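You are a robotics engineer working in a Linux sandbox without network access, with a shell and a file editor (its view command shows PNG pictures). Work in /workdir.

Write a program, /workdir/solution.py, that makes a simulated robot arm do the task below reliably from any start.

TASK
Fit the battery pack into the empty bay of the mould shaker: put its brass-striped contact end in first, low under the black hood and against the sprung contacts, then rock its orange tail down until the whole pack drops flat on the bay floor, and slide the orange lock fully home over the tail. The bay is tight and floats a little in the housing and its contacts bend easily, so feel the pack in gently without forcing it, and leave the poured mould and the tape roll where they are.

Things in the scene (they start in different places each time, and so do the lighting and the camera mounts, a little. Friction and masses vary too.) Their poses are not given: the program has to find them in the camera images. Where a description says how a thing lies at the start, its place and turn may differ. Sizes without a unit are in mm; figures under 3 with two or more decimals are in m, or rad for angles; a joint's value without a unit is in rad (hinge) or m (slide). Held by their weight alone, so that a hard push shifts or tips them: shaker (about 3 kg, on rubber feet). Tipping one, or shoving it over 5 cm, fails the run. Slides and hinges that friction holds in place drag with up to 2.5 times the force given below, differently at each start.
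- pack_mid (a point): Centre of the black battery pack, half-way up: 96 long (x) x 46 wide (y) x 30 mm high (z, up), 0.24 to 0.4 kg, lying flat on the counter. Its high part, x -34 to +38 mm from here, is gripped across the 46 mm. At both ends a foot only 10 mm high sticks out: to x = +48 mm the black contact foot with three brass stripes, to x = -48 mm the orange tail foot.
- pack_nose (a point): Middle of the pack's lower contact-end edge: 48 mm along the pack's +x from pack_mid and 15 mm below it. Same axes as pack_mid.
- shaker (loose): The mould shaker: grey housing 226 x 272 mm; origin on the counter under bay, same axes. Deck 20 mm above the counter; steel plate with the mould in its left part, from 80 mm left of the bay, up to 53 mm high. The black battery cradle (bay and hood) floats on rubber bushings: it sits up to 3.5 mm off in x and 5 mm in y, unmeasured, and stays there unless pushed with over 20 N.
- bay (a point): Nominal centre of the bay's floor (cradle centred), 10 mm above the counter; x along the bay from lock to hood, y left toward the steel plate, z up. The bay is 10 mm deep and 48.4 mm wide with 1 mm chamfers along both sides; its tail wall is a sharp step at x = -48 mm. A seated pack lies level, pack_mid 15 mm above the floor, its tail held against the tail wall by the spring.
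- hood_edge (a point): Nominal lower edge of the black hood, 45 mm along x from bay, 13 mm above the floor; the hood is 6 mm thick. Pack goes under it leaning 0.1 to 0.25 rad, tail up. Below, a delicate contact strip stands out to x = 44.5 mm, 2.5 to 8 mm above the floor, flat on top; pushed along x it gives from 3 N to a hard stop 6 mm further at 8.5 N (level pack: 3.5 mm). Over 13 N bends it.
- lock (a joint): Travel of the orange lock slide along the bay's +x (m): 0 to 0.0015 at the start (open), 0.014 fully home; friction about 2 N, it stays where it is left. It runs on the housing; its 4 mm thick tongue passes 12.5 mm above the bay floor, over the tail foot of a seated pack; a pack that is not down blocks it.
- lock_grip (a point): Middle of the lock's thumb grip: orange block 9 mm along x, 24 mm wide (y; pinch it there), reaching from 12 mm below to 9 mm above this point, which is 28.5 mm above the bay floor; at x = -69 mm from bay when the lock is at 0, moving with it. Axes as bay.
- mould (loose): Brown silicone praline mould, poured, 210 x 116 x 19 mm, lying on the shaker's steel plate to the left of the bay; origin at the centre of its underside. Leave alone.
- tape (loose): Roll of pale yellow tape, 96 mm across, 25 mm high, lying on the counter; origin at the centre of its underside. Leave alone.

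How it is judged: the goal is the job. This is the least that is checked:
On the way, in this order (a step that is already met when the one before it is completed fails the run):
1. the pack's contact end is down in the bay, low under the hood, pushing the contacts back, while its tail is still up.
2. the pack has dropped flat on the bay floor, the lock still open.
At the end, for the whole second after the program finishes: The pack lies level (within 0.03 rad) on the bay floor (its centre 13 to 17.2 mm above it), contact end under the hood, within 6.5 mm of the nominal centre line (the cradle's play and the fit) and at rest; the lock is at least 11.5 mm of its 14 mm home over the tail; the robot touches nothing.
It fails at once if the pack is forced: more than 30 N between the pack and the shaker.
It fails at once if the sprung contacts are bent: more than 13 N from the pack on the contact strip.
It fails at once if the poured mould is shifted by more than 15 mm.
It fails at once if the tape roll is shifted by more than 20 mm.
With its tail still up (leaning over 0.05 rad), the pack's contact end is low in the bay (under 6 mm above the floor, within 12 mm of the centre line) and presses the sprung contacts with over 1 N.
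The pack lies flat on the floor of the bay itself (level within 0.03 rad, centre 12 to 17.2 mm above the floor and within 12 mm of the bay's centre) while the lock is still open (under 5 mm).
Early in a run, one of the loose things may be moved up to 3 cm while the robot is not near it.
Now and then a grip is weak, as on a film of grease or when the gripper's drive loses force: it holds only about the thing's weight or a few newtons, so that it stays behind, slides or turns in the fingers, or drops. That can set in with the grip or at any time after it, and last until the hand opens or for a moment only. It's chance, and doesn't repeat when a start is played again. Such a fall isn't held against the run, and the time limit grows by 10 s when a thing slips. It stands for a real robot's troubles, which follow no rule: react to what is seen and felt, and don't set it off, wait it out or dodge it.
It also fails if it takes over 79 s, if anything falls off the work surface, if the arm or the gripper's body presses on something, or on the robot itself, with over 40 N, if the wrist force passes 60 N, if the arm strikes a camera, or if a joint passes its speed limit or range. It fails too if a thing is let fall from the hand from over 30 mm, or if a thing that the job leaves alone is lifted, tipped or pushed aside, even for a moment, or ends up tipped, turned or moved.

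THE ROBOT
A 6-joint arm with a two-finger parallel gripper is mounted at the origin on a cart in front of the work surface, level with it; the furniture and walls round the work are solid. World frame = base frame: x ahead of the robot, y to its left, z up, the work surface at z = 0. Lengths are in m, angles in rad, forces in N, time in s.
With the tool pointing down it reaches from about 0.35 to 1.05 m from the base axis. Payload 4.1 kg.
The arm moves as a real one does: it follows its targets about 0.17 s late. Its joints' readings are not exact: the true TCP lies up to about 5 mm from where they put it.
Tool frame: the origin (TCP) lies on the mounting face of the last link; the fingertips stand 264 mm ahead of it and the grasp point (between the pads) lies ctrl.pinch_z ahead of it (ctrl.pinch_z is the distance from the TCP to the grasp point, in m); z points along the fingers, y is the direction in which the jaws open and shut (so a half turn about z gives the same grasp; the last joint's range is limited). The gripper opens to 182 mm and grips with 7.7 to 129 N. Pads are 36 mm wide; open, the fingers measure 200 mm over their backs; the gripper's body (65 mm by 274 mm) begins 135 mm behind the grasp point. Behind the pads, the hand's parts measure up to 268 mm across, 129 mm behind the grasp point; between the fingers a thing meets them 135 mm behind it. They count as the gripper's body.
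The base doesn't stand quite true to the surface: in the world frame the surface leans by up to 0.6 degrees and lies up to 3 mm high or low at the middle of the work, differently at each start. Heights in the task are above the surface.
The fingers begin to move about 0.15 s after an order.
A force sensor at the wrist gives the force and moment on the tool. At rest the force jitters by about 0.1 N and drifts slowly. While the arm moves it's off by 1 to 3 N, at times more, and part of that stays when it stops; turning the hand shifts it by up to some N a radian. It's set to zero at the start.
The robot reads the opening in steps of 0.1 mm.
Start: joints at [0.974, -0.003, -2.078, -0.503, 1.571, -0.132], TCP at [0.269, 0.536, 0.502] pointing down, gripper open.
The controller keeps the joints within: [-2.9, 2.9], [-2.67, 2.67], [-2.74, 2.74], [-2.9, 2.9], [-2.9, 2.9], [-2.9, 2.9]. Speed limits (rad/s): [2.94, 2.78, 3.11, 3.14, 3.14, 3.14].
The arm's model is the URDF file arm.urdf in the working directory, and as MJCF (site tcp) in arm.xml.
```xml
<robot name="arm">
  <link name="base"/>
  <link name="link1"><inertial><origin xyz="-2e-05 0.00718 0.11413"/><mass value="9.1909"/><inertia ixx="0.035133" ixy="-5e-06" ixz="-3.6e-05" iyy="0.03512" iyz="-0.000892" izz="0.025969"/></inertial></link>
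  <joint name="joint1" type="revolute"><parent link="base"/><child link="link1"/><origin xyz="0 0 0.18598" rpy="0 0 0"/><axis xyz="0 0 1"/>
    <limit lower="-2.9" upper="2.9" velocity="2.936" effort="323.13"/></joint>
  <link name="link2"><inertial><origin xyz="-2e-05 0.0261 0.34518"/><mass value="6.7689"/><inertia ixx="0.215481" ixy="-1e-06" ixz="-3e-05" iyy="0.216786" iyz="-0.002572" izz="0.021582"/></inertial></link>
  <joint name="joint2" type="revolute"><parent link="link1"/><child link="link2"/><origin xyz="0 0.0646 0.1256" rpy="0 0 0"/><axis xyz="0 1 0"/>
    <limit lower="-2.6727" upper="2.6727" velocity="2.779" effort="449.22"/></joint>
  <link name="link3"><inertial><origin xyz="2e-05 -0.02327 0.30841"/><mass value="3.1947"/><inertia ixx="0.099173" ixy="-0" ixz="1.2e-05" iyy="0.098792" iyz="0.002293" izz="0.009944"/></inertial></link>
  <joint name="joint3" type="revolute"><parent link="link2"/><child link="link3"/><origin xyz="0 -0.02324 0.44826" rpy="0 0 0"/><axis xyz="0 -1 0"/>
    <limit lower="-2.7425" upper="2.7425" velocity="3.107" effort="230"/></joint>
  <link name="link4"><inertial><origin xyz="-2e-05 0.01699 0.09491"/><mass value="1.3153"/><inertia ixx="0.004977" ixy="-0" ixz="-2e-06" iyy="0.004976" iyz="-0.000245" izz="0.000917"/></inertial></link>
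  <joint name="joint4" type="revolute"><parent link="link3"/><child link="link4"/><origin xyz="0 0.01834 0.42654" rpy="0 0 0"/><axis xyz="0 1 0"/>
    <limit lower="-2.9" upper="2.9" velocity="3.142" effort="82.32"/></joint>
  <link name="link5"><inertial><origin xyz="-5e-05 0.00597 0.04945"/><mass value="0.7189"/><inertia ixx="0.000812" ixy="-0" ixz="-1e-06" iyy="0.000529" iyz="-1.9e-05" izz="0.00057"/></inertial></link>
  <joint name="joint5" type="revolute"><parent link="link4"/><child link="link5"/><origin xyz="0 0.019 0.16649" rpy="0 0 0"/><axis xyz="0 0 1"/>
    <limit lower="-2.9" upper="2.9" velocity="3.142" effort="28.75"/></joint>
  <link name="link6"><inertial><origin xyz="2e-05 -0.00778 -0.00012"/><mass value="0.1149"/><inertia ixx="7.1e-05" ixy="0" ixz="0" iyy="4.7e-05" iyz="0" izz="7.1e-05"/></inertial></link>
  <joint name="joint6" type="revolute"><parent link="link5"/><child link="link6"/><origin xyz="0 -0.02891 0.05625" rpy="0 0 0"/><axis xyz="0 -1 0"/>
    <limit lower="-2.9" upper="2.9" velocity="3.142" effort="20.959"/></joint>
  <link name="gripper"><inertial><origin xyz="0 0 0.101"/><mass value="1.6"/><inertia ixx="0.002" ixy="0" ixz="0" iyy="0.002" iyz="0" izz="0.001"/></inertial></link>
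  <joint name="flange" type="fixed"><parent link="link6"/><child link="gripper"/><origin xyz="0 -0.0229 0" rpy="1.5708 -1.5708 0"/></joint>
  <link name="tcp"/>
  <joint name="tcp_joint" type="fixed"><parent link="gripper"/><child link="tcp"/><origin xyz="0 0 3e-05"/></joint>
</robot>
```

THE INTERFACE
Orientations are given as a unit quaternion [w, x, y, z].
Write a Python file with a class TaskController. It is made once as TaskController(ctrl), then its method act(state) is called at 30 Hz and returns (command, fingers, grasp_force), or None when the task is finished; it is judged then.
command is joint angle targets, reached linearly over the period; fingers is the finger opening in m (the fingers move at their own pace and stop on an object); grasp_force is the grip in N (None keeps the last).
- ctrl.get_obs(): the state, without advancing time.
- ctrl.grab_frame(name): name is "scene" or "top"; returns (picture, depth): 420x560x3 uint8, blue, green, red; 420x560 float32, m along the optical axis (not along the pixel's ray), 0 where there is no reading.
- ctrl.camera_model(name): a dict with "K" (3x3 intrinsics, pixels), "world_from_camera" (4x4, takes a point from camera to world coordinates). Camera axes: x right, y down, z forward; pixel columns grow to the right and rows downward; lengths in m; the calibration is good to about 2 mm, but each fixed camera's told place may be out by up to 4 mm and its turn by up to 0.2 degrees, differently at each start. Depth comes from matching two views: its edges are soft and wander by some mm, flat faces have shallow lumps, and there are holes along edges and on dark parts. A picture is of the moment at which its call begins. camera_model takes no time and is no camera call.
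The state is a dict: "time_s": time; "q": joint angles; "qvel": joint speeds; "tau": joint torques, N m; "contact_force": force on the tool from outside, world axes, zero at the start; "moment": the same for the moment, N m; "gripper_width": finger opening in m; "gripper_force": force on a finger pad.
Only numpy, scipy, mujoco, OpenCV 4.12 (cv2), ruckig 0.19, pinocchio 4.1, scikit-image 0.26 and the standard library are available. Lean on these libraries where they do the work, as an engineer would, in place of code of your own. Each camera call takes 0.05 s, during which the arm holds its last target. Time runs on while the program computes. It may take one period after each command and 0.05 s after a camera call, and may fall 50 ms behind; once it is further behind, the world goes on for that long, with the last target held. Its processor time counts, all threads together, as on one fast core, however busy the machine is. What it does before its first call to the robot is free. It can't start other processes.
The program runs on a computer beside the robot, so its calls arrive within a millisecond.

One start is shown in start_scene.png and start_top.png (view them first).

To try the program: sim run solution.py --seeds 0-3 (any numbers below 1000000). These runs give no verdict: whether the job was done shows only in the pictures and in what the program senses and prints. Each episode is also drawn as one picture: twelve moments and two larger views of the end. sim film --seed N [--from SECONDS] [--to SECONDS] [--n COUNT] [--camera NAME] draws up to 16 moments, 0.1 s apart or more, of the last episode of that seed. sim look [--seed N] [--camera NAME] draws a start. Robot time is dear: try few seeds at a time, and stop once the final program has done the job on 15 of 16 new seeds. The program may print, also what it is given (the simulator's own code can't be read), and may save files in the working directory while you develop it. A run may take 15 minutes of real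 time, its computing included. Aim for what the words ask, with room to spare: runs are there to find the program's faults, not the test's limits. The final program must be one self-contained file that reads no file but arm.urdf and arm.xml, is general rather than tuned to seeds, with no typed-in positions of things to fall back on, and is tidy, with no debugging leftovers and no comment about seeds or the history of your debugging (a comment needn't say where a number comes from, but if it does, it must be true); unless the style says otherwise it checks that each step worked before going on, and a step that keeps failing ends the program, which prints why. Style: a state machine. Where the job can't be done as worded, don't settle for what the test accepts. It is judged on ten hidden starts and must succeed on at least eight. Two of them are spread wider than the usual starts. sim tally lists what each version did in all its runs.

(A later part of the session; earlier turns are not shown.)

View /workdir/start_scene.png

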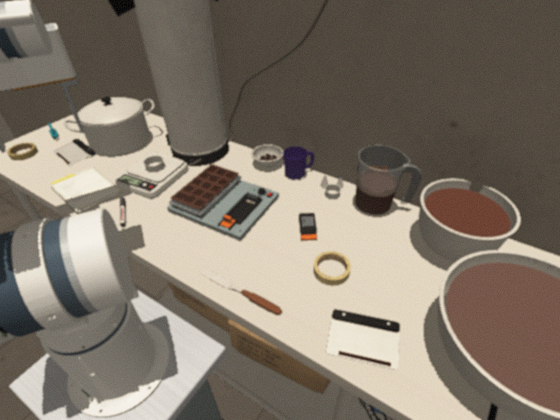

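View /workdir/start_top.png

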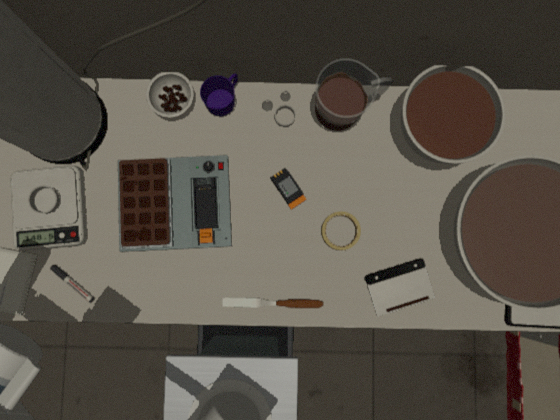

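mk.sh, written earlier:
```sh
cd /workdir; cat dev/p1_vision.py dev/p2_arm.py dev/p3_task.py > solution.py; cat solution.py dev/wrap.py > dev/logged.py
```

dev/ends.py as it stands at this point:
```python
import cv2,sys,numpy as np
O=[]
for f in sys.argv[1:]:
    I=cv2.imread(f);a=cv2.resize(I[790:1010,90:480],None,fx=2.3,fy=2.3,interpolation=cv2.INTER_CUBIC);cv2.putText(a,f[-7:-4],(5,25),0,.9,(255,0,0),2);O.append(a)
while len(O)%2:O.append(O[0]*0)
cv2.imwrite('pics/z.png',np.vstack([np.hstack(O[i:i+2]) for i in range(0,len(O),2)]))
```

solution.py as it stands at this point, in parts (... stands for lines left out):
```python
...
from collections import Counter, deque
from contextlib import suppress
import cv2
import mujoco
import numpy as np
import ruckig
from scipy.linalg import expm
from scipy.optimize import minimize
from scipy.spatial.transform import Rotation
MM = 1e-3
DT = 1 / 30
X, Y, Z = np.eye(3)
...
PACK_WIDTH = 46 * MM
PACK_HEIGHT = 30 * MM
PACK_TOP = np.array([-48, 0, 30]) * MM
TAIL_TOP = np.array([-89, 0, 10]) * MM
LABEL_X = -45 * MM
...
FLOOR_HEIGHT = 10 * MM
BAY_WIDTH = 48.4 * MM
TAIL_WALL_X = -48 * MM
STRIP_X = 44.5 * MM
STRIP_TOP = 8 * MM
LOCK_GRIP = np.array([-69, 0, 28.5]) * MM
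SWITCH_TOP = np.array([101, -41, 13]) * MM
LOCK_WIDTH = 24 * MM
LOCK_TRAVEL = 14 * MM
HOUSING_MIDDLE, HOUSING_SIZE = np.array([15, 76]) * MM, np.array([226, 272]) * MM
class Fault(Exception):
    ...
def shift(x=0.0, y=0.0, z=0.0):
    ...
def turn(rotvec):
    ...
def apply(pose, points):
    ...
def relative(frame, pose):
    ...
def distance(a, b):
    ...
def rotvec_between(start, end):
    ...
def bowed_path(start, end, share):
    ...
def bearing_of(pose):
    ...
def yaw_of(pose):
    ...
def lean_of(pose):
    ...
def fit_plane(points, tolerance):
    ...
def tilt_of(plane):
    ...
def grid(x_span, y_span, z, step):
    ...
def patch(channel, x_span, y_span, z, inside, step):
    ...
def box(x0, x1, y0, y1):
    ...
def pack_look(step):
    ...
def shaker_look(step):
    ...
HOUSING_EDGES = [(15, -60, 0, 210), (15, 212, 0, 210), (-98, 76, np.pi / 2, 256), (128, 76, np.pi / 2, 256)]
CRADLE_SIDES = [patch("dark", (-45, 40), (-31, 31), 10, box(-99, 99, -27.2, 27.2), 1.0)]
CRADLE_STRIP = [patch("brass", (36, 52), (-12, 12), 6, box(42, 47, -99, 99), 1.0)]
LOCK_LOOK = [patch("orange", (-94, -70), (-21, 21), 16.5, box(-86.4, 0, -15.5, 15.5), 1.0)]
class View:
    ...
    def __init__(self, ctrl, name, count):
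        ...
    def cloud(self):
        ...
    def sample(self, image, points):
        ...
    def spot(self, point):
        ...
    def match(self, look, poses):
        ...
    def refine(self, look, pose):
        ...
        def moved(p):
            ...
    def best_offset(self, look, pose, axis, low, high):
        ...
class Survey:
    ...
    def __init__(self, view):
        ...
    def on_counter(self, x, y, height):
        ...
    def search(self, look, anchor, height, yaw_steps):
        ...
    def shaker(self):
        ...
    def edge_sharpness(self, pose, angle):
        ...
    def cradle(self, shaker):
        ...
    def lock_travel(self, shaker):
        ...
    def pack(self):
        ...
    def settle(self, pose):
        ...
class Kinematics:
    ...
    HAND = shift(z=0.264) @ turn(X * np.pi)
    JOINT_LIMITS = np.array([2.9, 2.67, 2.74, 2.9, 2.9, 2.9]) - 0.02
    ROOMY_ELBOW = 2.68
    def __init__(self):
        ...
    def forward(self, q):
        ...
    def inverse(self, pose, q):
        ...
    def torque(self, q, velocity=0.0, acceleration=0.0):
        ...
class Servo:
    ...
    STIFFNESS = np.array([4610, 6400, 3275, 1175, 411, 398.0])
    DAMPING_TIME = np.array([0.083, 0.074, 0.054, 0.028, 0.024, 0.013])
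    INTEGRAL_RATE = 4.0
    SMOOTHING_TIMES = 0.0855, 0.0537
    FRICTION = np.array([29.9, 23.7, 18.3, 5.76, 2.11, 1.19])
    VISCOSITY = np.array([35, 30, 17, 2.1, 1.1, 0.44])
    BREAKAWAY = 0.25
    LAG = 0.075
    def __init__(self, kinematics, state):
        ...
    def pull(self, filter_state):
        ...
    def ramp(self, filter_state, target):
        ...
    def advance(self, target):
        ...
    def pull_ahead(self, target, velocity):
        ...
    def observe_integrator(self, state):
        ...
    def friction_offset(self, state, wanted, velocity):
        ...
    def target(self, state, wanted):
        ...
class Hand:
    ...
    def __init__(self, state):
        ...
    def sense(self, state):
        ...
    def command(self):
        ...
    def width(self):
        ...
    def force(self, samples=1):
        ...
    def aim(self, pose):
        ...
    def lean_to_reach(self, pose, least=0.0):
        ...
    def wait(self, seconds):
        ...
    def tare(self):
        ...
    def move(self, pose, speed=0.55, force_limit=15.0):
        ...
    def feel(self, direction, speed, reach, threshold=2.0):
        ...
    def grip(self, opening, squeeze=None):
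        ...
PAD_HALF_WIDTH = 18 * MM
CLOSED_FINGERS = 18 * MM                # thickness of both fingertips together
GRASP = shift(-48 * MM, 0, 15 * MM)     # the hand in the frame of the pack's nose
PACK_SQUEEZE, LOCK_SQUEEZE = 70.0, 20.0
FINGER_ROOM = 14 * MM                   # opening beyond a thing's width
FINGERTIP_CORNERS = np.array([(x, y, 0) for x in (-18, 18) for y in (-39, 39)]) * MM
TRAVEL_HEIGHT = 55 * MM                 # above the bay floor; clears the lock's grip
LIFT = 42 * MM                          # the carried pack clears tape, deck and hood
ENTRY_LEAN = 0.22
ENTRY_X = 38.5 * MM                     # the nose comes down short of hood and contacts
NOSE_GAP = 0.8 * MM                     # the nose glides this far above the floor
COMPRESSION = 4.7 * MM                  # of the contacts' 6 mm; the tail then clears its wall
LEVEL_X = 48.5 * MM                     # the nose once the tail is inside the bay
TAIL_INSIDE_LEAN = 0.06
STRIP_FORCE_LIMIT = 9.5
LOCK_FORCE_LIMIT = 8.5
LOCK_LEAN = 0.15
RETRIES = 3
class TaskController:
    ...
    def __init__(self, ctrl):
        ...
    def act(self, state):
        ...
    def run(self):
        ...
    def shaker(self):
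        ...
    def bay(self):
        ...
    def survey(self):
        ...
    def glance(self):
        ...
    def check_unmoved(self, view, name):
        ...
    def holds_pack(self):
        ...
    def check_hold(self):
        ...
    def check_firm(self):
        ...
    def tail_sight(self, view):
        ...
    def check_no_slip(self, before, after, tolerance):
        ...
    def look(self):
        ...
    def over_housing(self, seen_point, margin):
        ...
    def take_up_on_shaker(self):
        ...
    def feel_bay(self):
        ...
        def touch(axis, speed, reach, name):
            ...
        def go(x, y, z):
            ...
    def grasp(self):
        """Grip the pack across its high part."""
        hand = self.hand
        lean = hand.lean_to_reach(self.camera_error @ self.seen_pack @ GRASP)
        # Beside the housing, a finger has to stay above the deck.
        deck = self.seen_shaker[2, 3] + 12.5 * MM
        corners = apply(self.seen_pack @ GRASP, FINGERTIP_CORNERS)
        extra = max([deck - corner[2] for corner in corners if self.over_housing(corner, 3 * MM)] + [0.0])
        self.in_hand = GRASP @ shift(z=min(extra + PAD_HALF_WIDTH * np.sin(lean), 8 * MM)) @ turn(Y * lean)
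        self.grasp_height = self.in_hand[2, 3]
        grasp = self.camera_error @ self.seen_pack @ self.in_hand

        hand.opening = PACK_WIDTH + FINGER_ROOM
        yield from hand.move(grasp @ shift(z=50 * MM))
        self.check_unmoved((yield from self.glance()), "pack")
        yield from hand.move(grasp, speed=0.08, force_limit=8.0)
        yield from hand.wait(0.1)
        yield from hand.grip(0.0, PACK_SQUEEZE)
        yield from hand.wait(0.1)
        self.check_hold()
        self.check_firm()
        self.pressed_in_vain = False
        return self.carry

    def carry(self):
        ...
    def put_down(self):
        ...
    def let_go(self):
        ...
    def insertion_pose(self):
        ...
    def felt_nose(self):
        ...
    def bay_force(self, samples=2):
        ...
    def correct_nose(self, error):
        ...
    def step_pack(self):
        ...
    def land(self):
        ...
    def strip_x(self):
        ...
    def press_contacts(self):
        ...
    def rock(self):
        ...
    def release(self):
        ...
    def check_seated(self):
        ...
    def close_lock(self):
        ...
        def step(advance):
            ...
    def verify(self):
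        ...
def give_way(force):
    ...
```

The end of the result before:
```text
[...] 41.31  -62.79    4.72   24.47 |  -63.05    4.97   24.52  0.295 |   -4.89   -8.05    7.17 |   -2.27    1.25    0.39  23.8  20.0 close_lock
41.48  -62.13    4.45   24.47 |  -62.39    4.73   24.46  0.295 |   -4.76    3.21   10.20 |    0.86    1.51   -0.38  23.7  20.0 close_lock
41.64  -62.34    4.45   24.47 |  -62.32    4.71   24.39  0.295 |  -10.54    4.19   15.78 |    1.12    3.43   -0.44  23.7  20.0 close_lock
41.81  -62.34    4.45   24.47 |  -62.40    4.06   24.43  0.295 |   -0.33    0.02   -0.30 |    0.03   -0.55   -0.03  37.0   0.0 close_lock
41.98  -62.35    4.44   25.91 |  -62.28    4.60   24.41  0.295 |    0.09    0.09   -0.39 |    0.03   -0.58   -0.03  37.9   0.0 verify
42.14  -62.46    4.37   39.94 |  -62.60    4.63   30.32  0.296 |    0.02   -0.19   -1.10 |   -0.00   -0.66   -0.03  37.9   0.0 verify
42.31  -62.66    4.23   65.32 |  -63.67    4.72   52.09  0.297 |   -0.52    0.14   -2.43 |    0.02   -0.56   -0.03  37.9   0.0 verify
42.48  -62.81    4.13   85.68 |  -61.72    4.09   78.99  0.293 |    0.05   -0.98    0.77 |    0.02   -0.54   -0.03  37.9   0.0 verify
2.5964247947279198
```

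```bash
cd /workdir && python - <<'E'
exec(open('dev/ed.py').read())
sub('dev/p3_task.py',[("# Beside the housing, a finger has to stay above the deck.","# Grip higher if a fingertip would touch the deck, here beside the housing or, leaning, in the bay.")])
E
sh dev/mk.sh; awk 'length>120' solution.py; grep -n -i "seed\|debug\|pickle\|open(" solution.py; python -m pyflakes solution.py 2>&1 | head; grep -n "#" solution.py | cut -c1-150; md5sum solution.py; sim run solution.py --seeds 400-403
```

```text
23:# Pack, in the frame of its nose (the lower edge of the contact end).
30:# Bay, in the frame of its floor's centre.
47:# ---------------------------------------------------------------- geometry
113:# -------------------------------------------------------------- perception
145:# Middle (x, y in mm), heading and length (mm) of the housing's edges, corners left out.
164:        # The pale counter fills the middle of the picture. Relative to its colour,
165:        # differences between channels depend neither on the light's tint nor on glare.
305:        # The brass stripes can pass for the tail, so take the end that is more orange.
334:# --------------------------------------------------------------------- arm
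398:        # Filter state: first stage, second stage, target, rate of the target.
404:        self.acting = self.filter       # the filter's state as it reaches the motors, 3/4 period late
573:# -------------------------------------------------------------------- task
576:CLOSED_FINGERS = 18 * MM                # thickness of both fingertips together
577:GRASP = shift(-48 * MM, 0, 15 * MM)     # the hand in the frame of the pack's nose
579:FINGER_ROOM = 14 * MM                   # opening beyond a thing's width
581:TRAVEL_HEIGHT = 55 * MM                 # above the bay floor; clears the lock's grip
582:LIFT = 42 * MM                          # the carried pack clears tape, deck and hood
585:ENTRY_X = 38.5 * MM                     # the nose comes down short of hood and contacts
586:NOSE_GAP = 0.8 * MM                     # the nose glides this far above the floor
587:COMPRESSION = 4.7 * MM                  # of the contacts' 6 mm; the tail then clears its wall
588:LEVEL_X = 48.5 * MM                     # the nose once the tail is inside the bay
611:        # What the top camera saw, in its own idea of the world.
613:        self.rest_pose = None               # the pack's last place on the counter
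614:        self.cradle = None                  # the bay in the shaker's frame
616:        self.camera_error = None            # from the top camera's world to the arm's
618:        # The scene camera watches one coloured spot each on the shaker and the pack.
620:        self.alarm = None                   # whose spot seemed to have moved
622:        self.scene_error = np.zeros(3)      # from the top camera's world to the scene camera's
624:        # The held pack.
625:        self.in_hand = GRASP                # the hand in the frame of the nose
627:        self.nose = self.lean = None        # wanted place of the nose in the bay, and lean
660:    # ---- seeing
716:    # ---- states: finding things
764:            # Its nose is on the floor and its tail on the tail wall or the lock's tongue.
807:        # A pack that the scene camera cannot watch may have been moved meanwhile.
810:    # ---- states: fetching the pack
816:        # Grip higher if a fingertip would touch the deck, here beside the housing or, leaning, in the bay.
843:            # The nose may be under the hood: raise the tail, then draw the pack back.
877:    # ---- states: fitting the pack
974:                # The tail has come down on its wall: lift it off and press the nose in further.
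988:        # A pack that stayed put in the fingers meets the floor at the height at which it was gripped.
1016:    # ---- states: locking
c5f81de3225d6cbadf4f58cb7bdfc6e5  solution.py
seed 400: ran (45.96 s, 0.71 s of it while the program computed)
  peaks (forces smoothed over 0.04 s; joint_speed as a share of its limit): {'wrist_N': 13.77, 'joint_speed': 0.42}
  printed:
    15.7 s, grasp: the pack has moved
    The pack is seated and the lock is home.
seed 401: ran (54.27 s, 0.97 s of it while the program computed)
  peaks (forces smoothed over 0.04 s; joint_speed as a share of its limit): {'wrist_N': 16.64, 'joint_speed': 0.65}
  printed:
    15.4 s, grasp: the pack has moved
    23.7 s, carry: the pack is not between the fingers
    The pack is seated and the lock is home.
seed 402: ran (45.08 s, 0.79 s of it while the program computed)
  peaks (forces smoothed over 0.04 s; joint_speed as a share of its limit): {'wrist_N': 13.09, 'joint_speed': 0.44}
  printed:
    14.3 s, grasp: the pack has moved
    The pack is seated and the lock is home.
seed 403: ran (50.76 s, 0.71 s of it while the program computed)
  peaks (forces smoothed over 0.04 s; joint_speed as a share of its limit): {'wrist_N': 13.18, 'joint_speed': 0.47}
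  printed:
    16.0 s, grasp: the pack has moved
    The pack is seated and the lock is home.
seed 400 drawn, picture: /workdir/pics/film_54_400.png
seed 401 drawn, picture: /workdir/pics/film_54_401.png
seed 402 drawn, picture: /workdir/pics/film_54_402.png
seed 403 drawn, picture: /workdir/pics/film_54_403.png
4 run
```

```bash
cd /workdir && sim film --seed 401 --from 22 --to 24.2 --n 12 --camera scene; sim run solution.py --seeds 404-407
```

View /workdir/pics/part_4_401.png

```text
picture: /workdir/pics/part_4_401.png
seed 404: ran (45.66 s, 0.91 s of it while the program computed)
  peaks (forces smoothed over 0.04 s; joint_speed as a share of its limit): {'wrist_N': 18.02, 'joint_speed': 0.44}
  printed:
    14.7 s, grasp: the pack has moved
    The pack is seated and the lock is home.
seed 405: ran (50.22 s, 0.97 s of it while the program computed)
  peaks (forces smoothed over 0.04 s; joint_speed as a share of its limit): {'wrist_N': 12.23, 'joint_speed': 0.59}
  printed:
    15.6 s, grasp: the pack has moved
    The pack is seated and the lock is home.
seed 406: ran (45.3 s, 1.15 s of it while the program computed)
  peaks (forces smoothed over 0.04 s; joint_speed as a share of its limit): {'wrist_N': 13.16, 'joint_speed': 0.51}
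  printed:
    15.1 s, grasp: the pack has moved
    The pack is seated and the lock is home.
seed 407: ran (47.45 s, 0.77 s of it while the program computed)
  peaks (forces smoothed over 0.04 s; joint_speed as a share of its limit): {'wrist_N': 13.06, 'joint_speed': 0.42}
  printed:
    16.2 s, grasp: the pack has moved
    The pack is seated and the lock is home.
seed 404 drawn, picture: /workdir/pics/film_58_404.png
seed 405 drawn, picture: /workdir/pics/film_58_405.png
seed 406 drawn, picture: /workdir/pics/film_58_406.png
seed 407 drawn, picture: /workdir/pics/film_58_407.png
4 run
```

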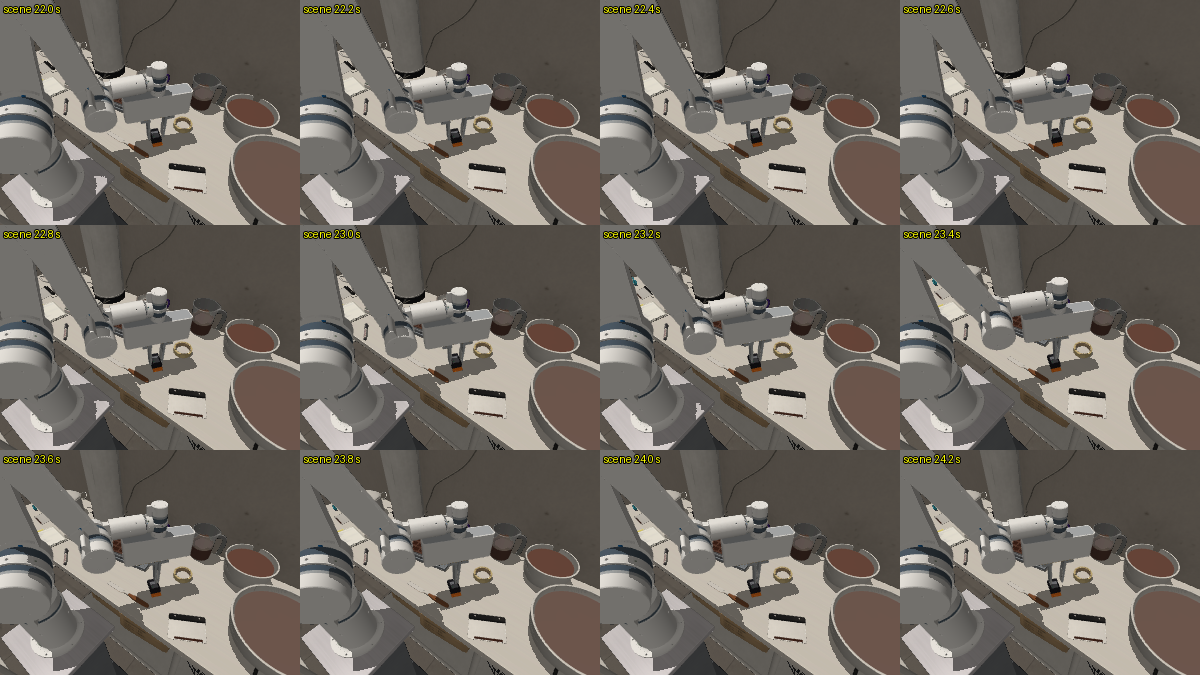

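```bash
cd /workdir && sim run solution.py --seeds 408-411 | grep -v drawn
```

```text
seed 408: ran (45.3 s, 0.65 s of it while the program computed)
  peaks (forces smoothed over 0.04 s; joint_speed as a share of its limit): {'wrist_N': 16.64, 'joint_speed': 0.44}
  printed:
    15.4 s, grasp: the pack has moved
    The pack is seated and the lock is home.
seed 409: ran (45.3 s, 0.82 s of it while the program computed)
  peaks (forces smoothed over 0.04 s; joint_speed as a share of its limit): {'wrist_N': 12.48, 'joint_speed': 0.45}
  printed:
    15.1 s, grasp: the pack has moved
    The pack is seated and the lock is home.
seed 410: ran (44.17 s, 0.68 s of it while the program computed)
  peaks (forces smoothed over 0.04 s; joint_speed as a share of its limit): {'wrist_N': 17.32, 'joint_speed': 0.49}
  printed:
    14.1 s, grasp: the pack has moved
    The pack is seated and the lock is home.
seed 411: ran (46.19 s, 0.64 s of it while the program computed)
  peaks (forces smoothed over 0.04 s; joint_speed as a share of its limit): {'wrist_N': 16.09, 'joint_speed': 0.51}
  printed:
    15.4 s, grasp: the pack has moved
    The pack is seated and the lock is home.
4 run
```

```bash
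cd /workdir && sim run solution.py --seeds 412-415 | grep -v drawn; python - <<'E'
import cv2,glob,numpy as np
O=[]
for s in range(400,416):
    f=glob.glob(f'pics/film_*_{s}.png')[-1];I=cv2.imread(f);a=cv2.resize(I[780:1000,100:420],None,fx=1.55,fy=1.55,interpolation=cv2.INTER_CUBIC);cv2.putText(a,str(s),(5,25),0,.9,(255,0,0),2);O.append(a)
cv2.imwrite('pics/z.png',np.vstack([np.hstack(O[i:i+4]) for i in range(0,16,4)]))
E
sim tally; md5sum solution.py
```

View /workdir/pics/z.png

```text
seed 412: ran (45.98 s, 0.87 s of it while the program computed)
  peaks (forces smoothed over 0.04 s; joint_speed as a share of its limit): {'wrist_N': 14.49, 'joint_speed': 0.45}
  printed:
    14.2 s, grasp: the pack has moved
    The pack is seated and the lock is home.
seed 413: ran (23.85 s, 0.68 s of it while the program computed)
  peaks (forces smoothed over 0.04 s; joint_speed as a share of its limit): {'wrist_N': 31.89, 'joint_speed': 0.61}
  printed:
    15.7 s, grasp: the pack has moved
    22.4 s, grasp: the hand ran into something
    22.4 s, look: the hand ran into something
    22.5 s, look: the hand ran into something
    22.5 s, look: the hand ran into something
    22.6 s, look: the hand ran into something
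    Giving up: look failed 4 times.
seed 414: ran (45.98 s, 0.72 s of it while the program computed)
  peaks (forces smoothed over 0.04 s; joint_speed as a share of its limit): {'wrist_N': 14.24, 'joint_speed': 0.48}
  printed:
    15.3 s, grasp: the pack has moved
    The pack is seated and the lock is home.
seed 415: ran (62.97 s, 1.07 s of it while the program computed)
  peaks (forces smoothed over 0.04 s; joint_speed as a share of its limit): {'wrist_N': 12.83, 'joint_speed': 0.58}
  printed:
    15.7 s, grasp: the pack has moved
    33.1 s, rock: the pack gives way in the fingers
    The pack is seated and the lock is home.
4 run
versions 1-4: 13 runs
version 5, dev/logged.py: 4 runs, on seeds 1-4; peak wrist force 18 N, highest fall 0 mm, largest shift of a thing to be left alone 1 mm
version 6, dev/injected.py: 4 runs, on seeds 0-3; peak wrist force 17 N, highest fall 17 mm, largest shift of a thing to be left alone 1 mm
version 7, dev/injected.py: 3 runs, on seeds 3-5; peak wrist force 22 N, highest fall 10 mm, largest shift of a thing to be left alone 0 mm
version 8, dev/logged.py: 4 runs, on seeds 10-13; peak wrist force 16 N, highest fall 0 mm, largest shift of a thing to be left alone 1 mm
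version 9, dev/logged.py: 1 runs, on seeds 12; peak wrist force 14 N, highest fall 0 mm, largest shift of a thing to be left alone 0 mm
version 10, solution.py: 4 runs, on seeds 100-103; peak wrist force 15 N, highest fall 0 mm, largest shift of a thing to be left alone 3 mm
version 11, dev/logged.py: 1 runs, on seeds 100; peak wrist force 18 N, highest fall 0 mm, largest shift of a thing to be left alone 0 mm
version 12, solution.py: 12 runs, on seeds 300-311; peak wrist force 18 N, highest fall 0 mm, largest shift of a thing to be left alone 1 mm
version 13, dev/logged.py: 1 runs, on seeds 310; peak wrist force 18 N, highest fall 0 mm, largest shift of a thing to be left alone 0 mm
version 14, dev/logged.py: 2 runs, on seeds 206,227; peak wrist force 17 N, highest fall 0 mm, largest shift of a thing to be left alone 1 mm
version 15, dev/leaned.py: 1 runs, on seeds 218; peak wrist force 20 N, highest fall 0 mm, largest shift of a thing to be left alone 0 mm
version 16, solution.py as it stands: 16 runs, on seeds 400-415; peak wrist force 32 N, highest fall 0 mm, largest shift of a thing to be left alone 1 mm
c5f81de3225d6cbadf4f58cb7bdfc6e5  solution.py
```

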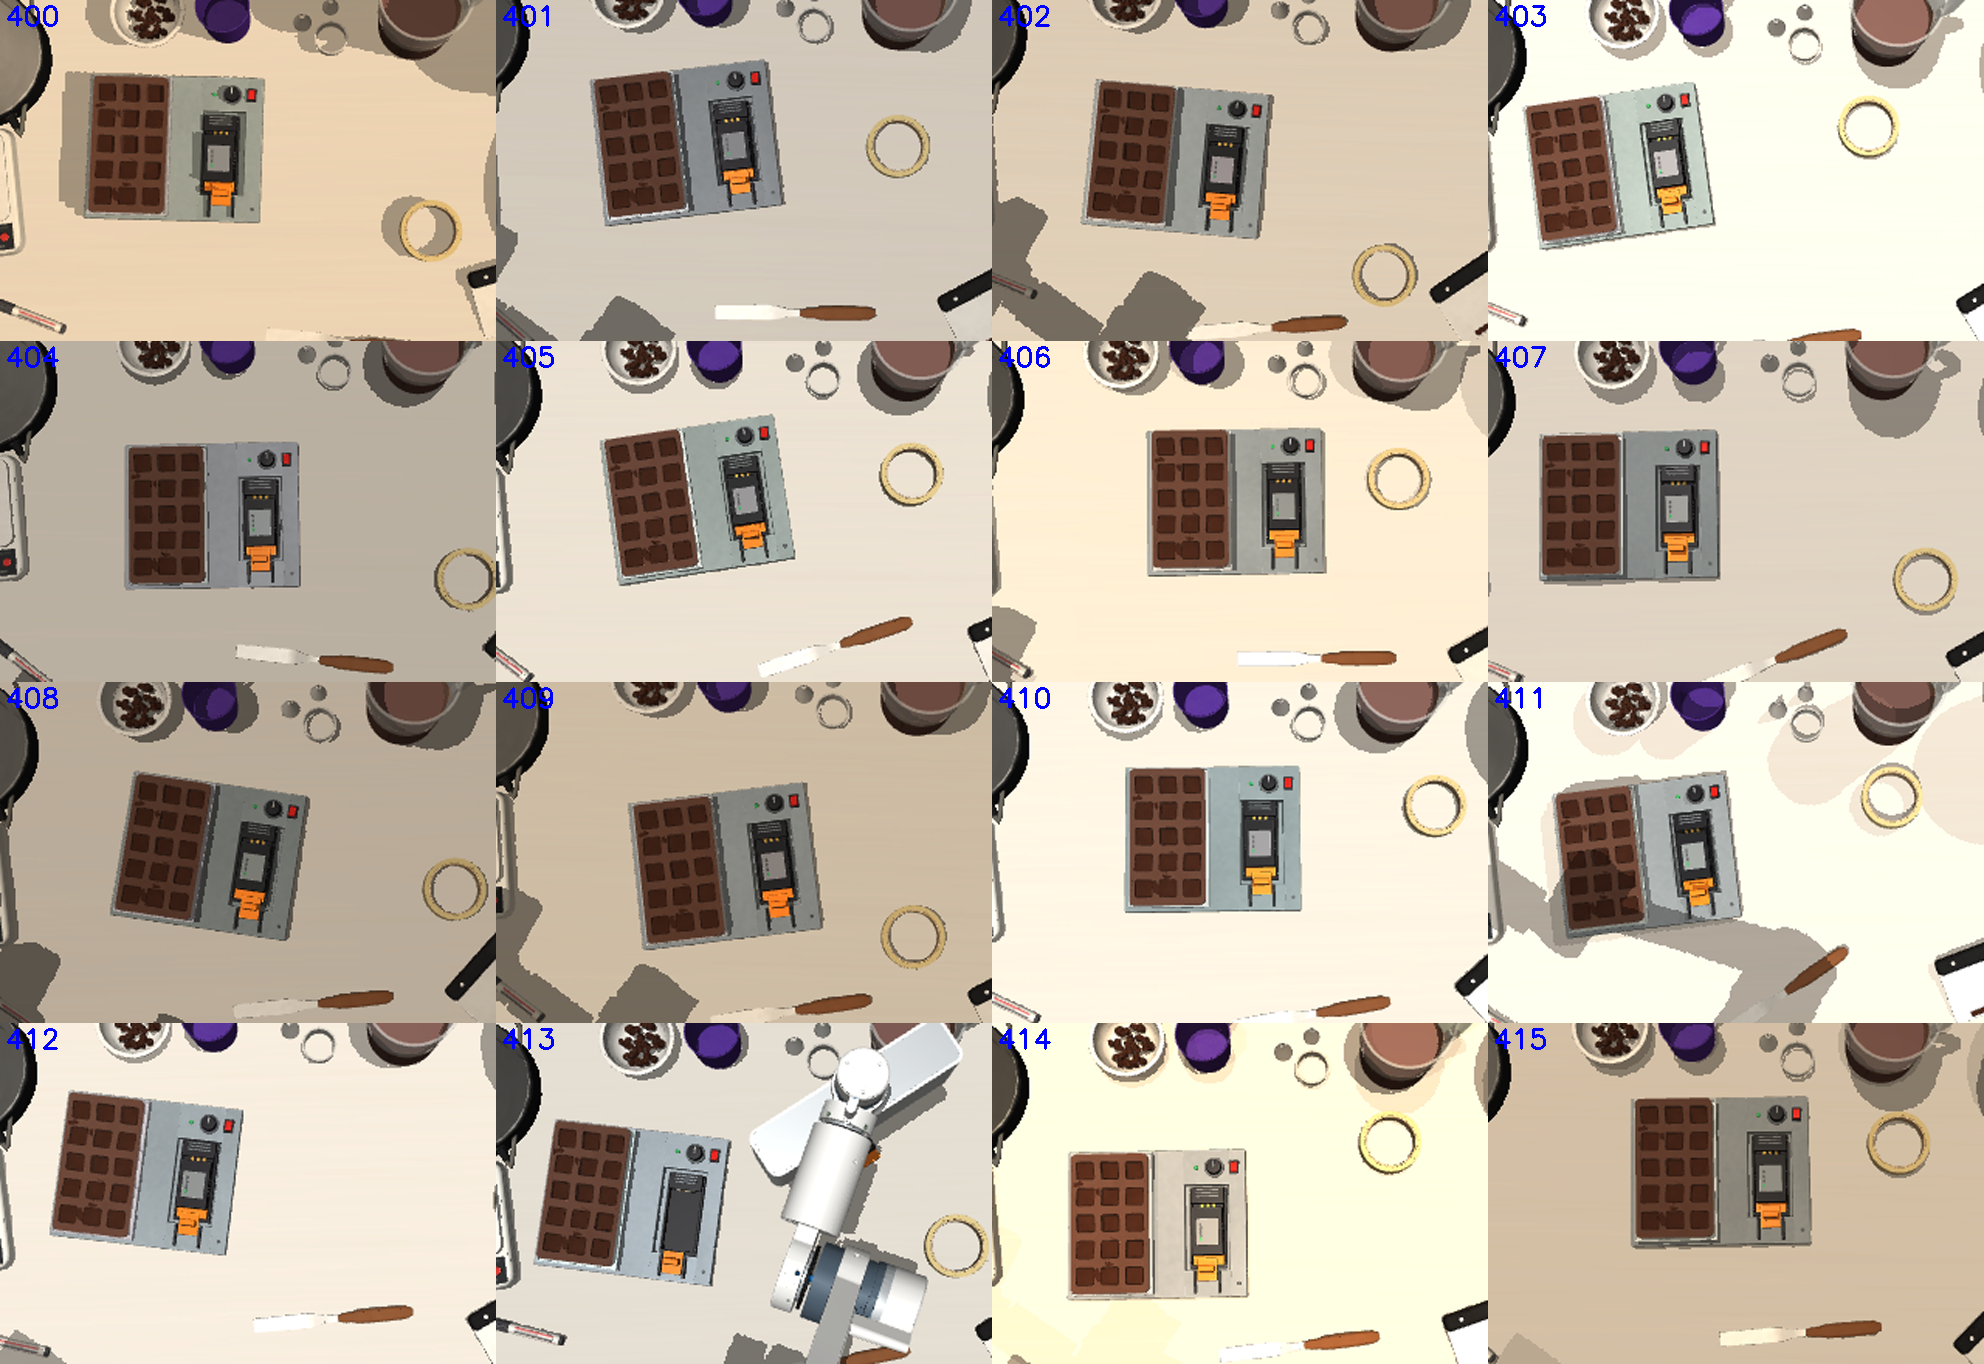

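```bash
cd /workdir && sim film --seed 413 --from 21.6 --to 22.8 --n 8 --camera scene; sim film --seed 415 --from 31 --to 46 --n 12 --camera scene; ls pics/film_*_413.png
```

```text
picture: /workdir/pics/part_5_413.png
picture: /workdir/pics/part_6_415.png
pics/film_66_413.png
```

View /workdir/pics/film_66_413.png

View /workdir/pics/part_6_415.png

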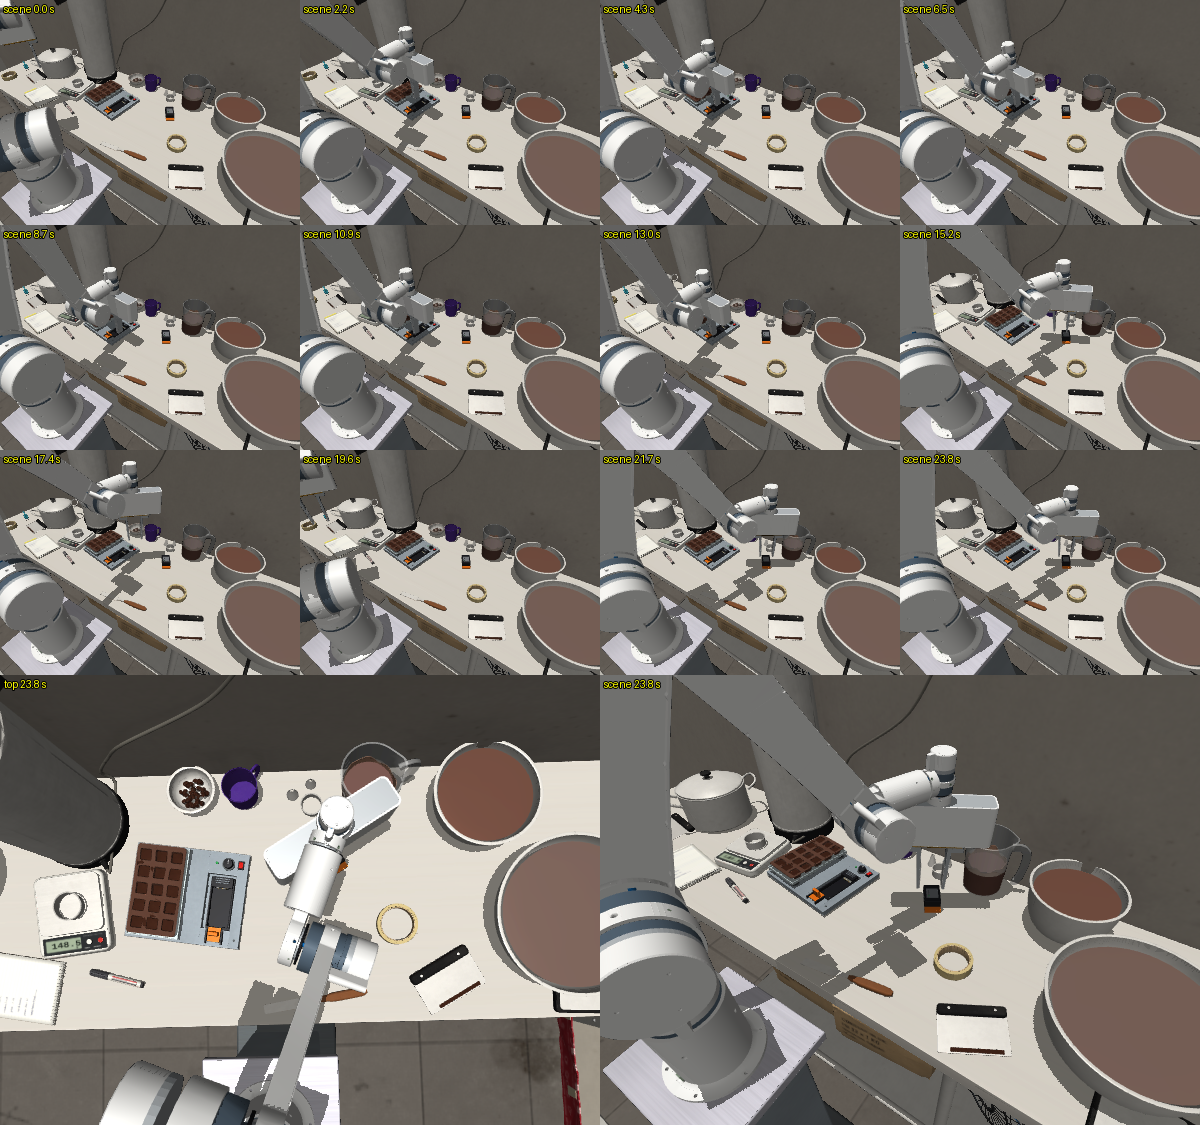

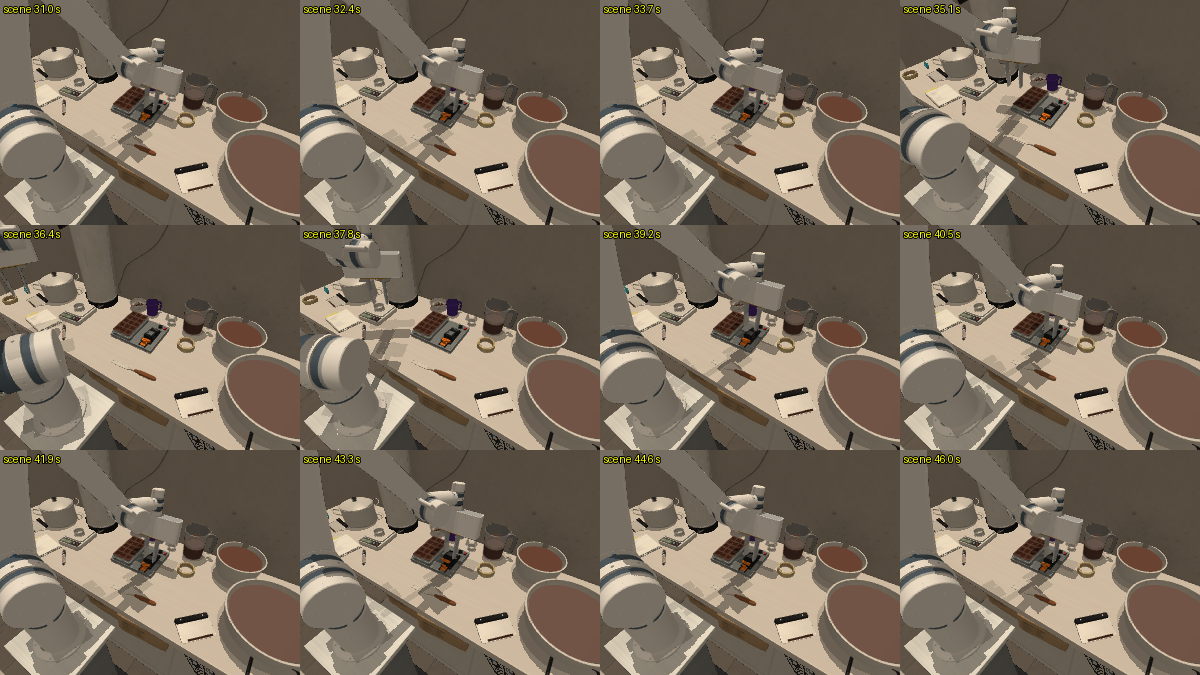

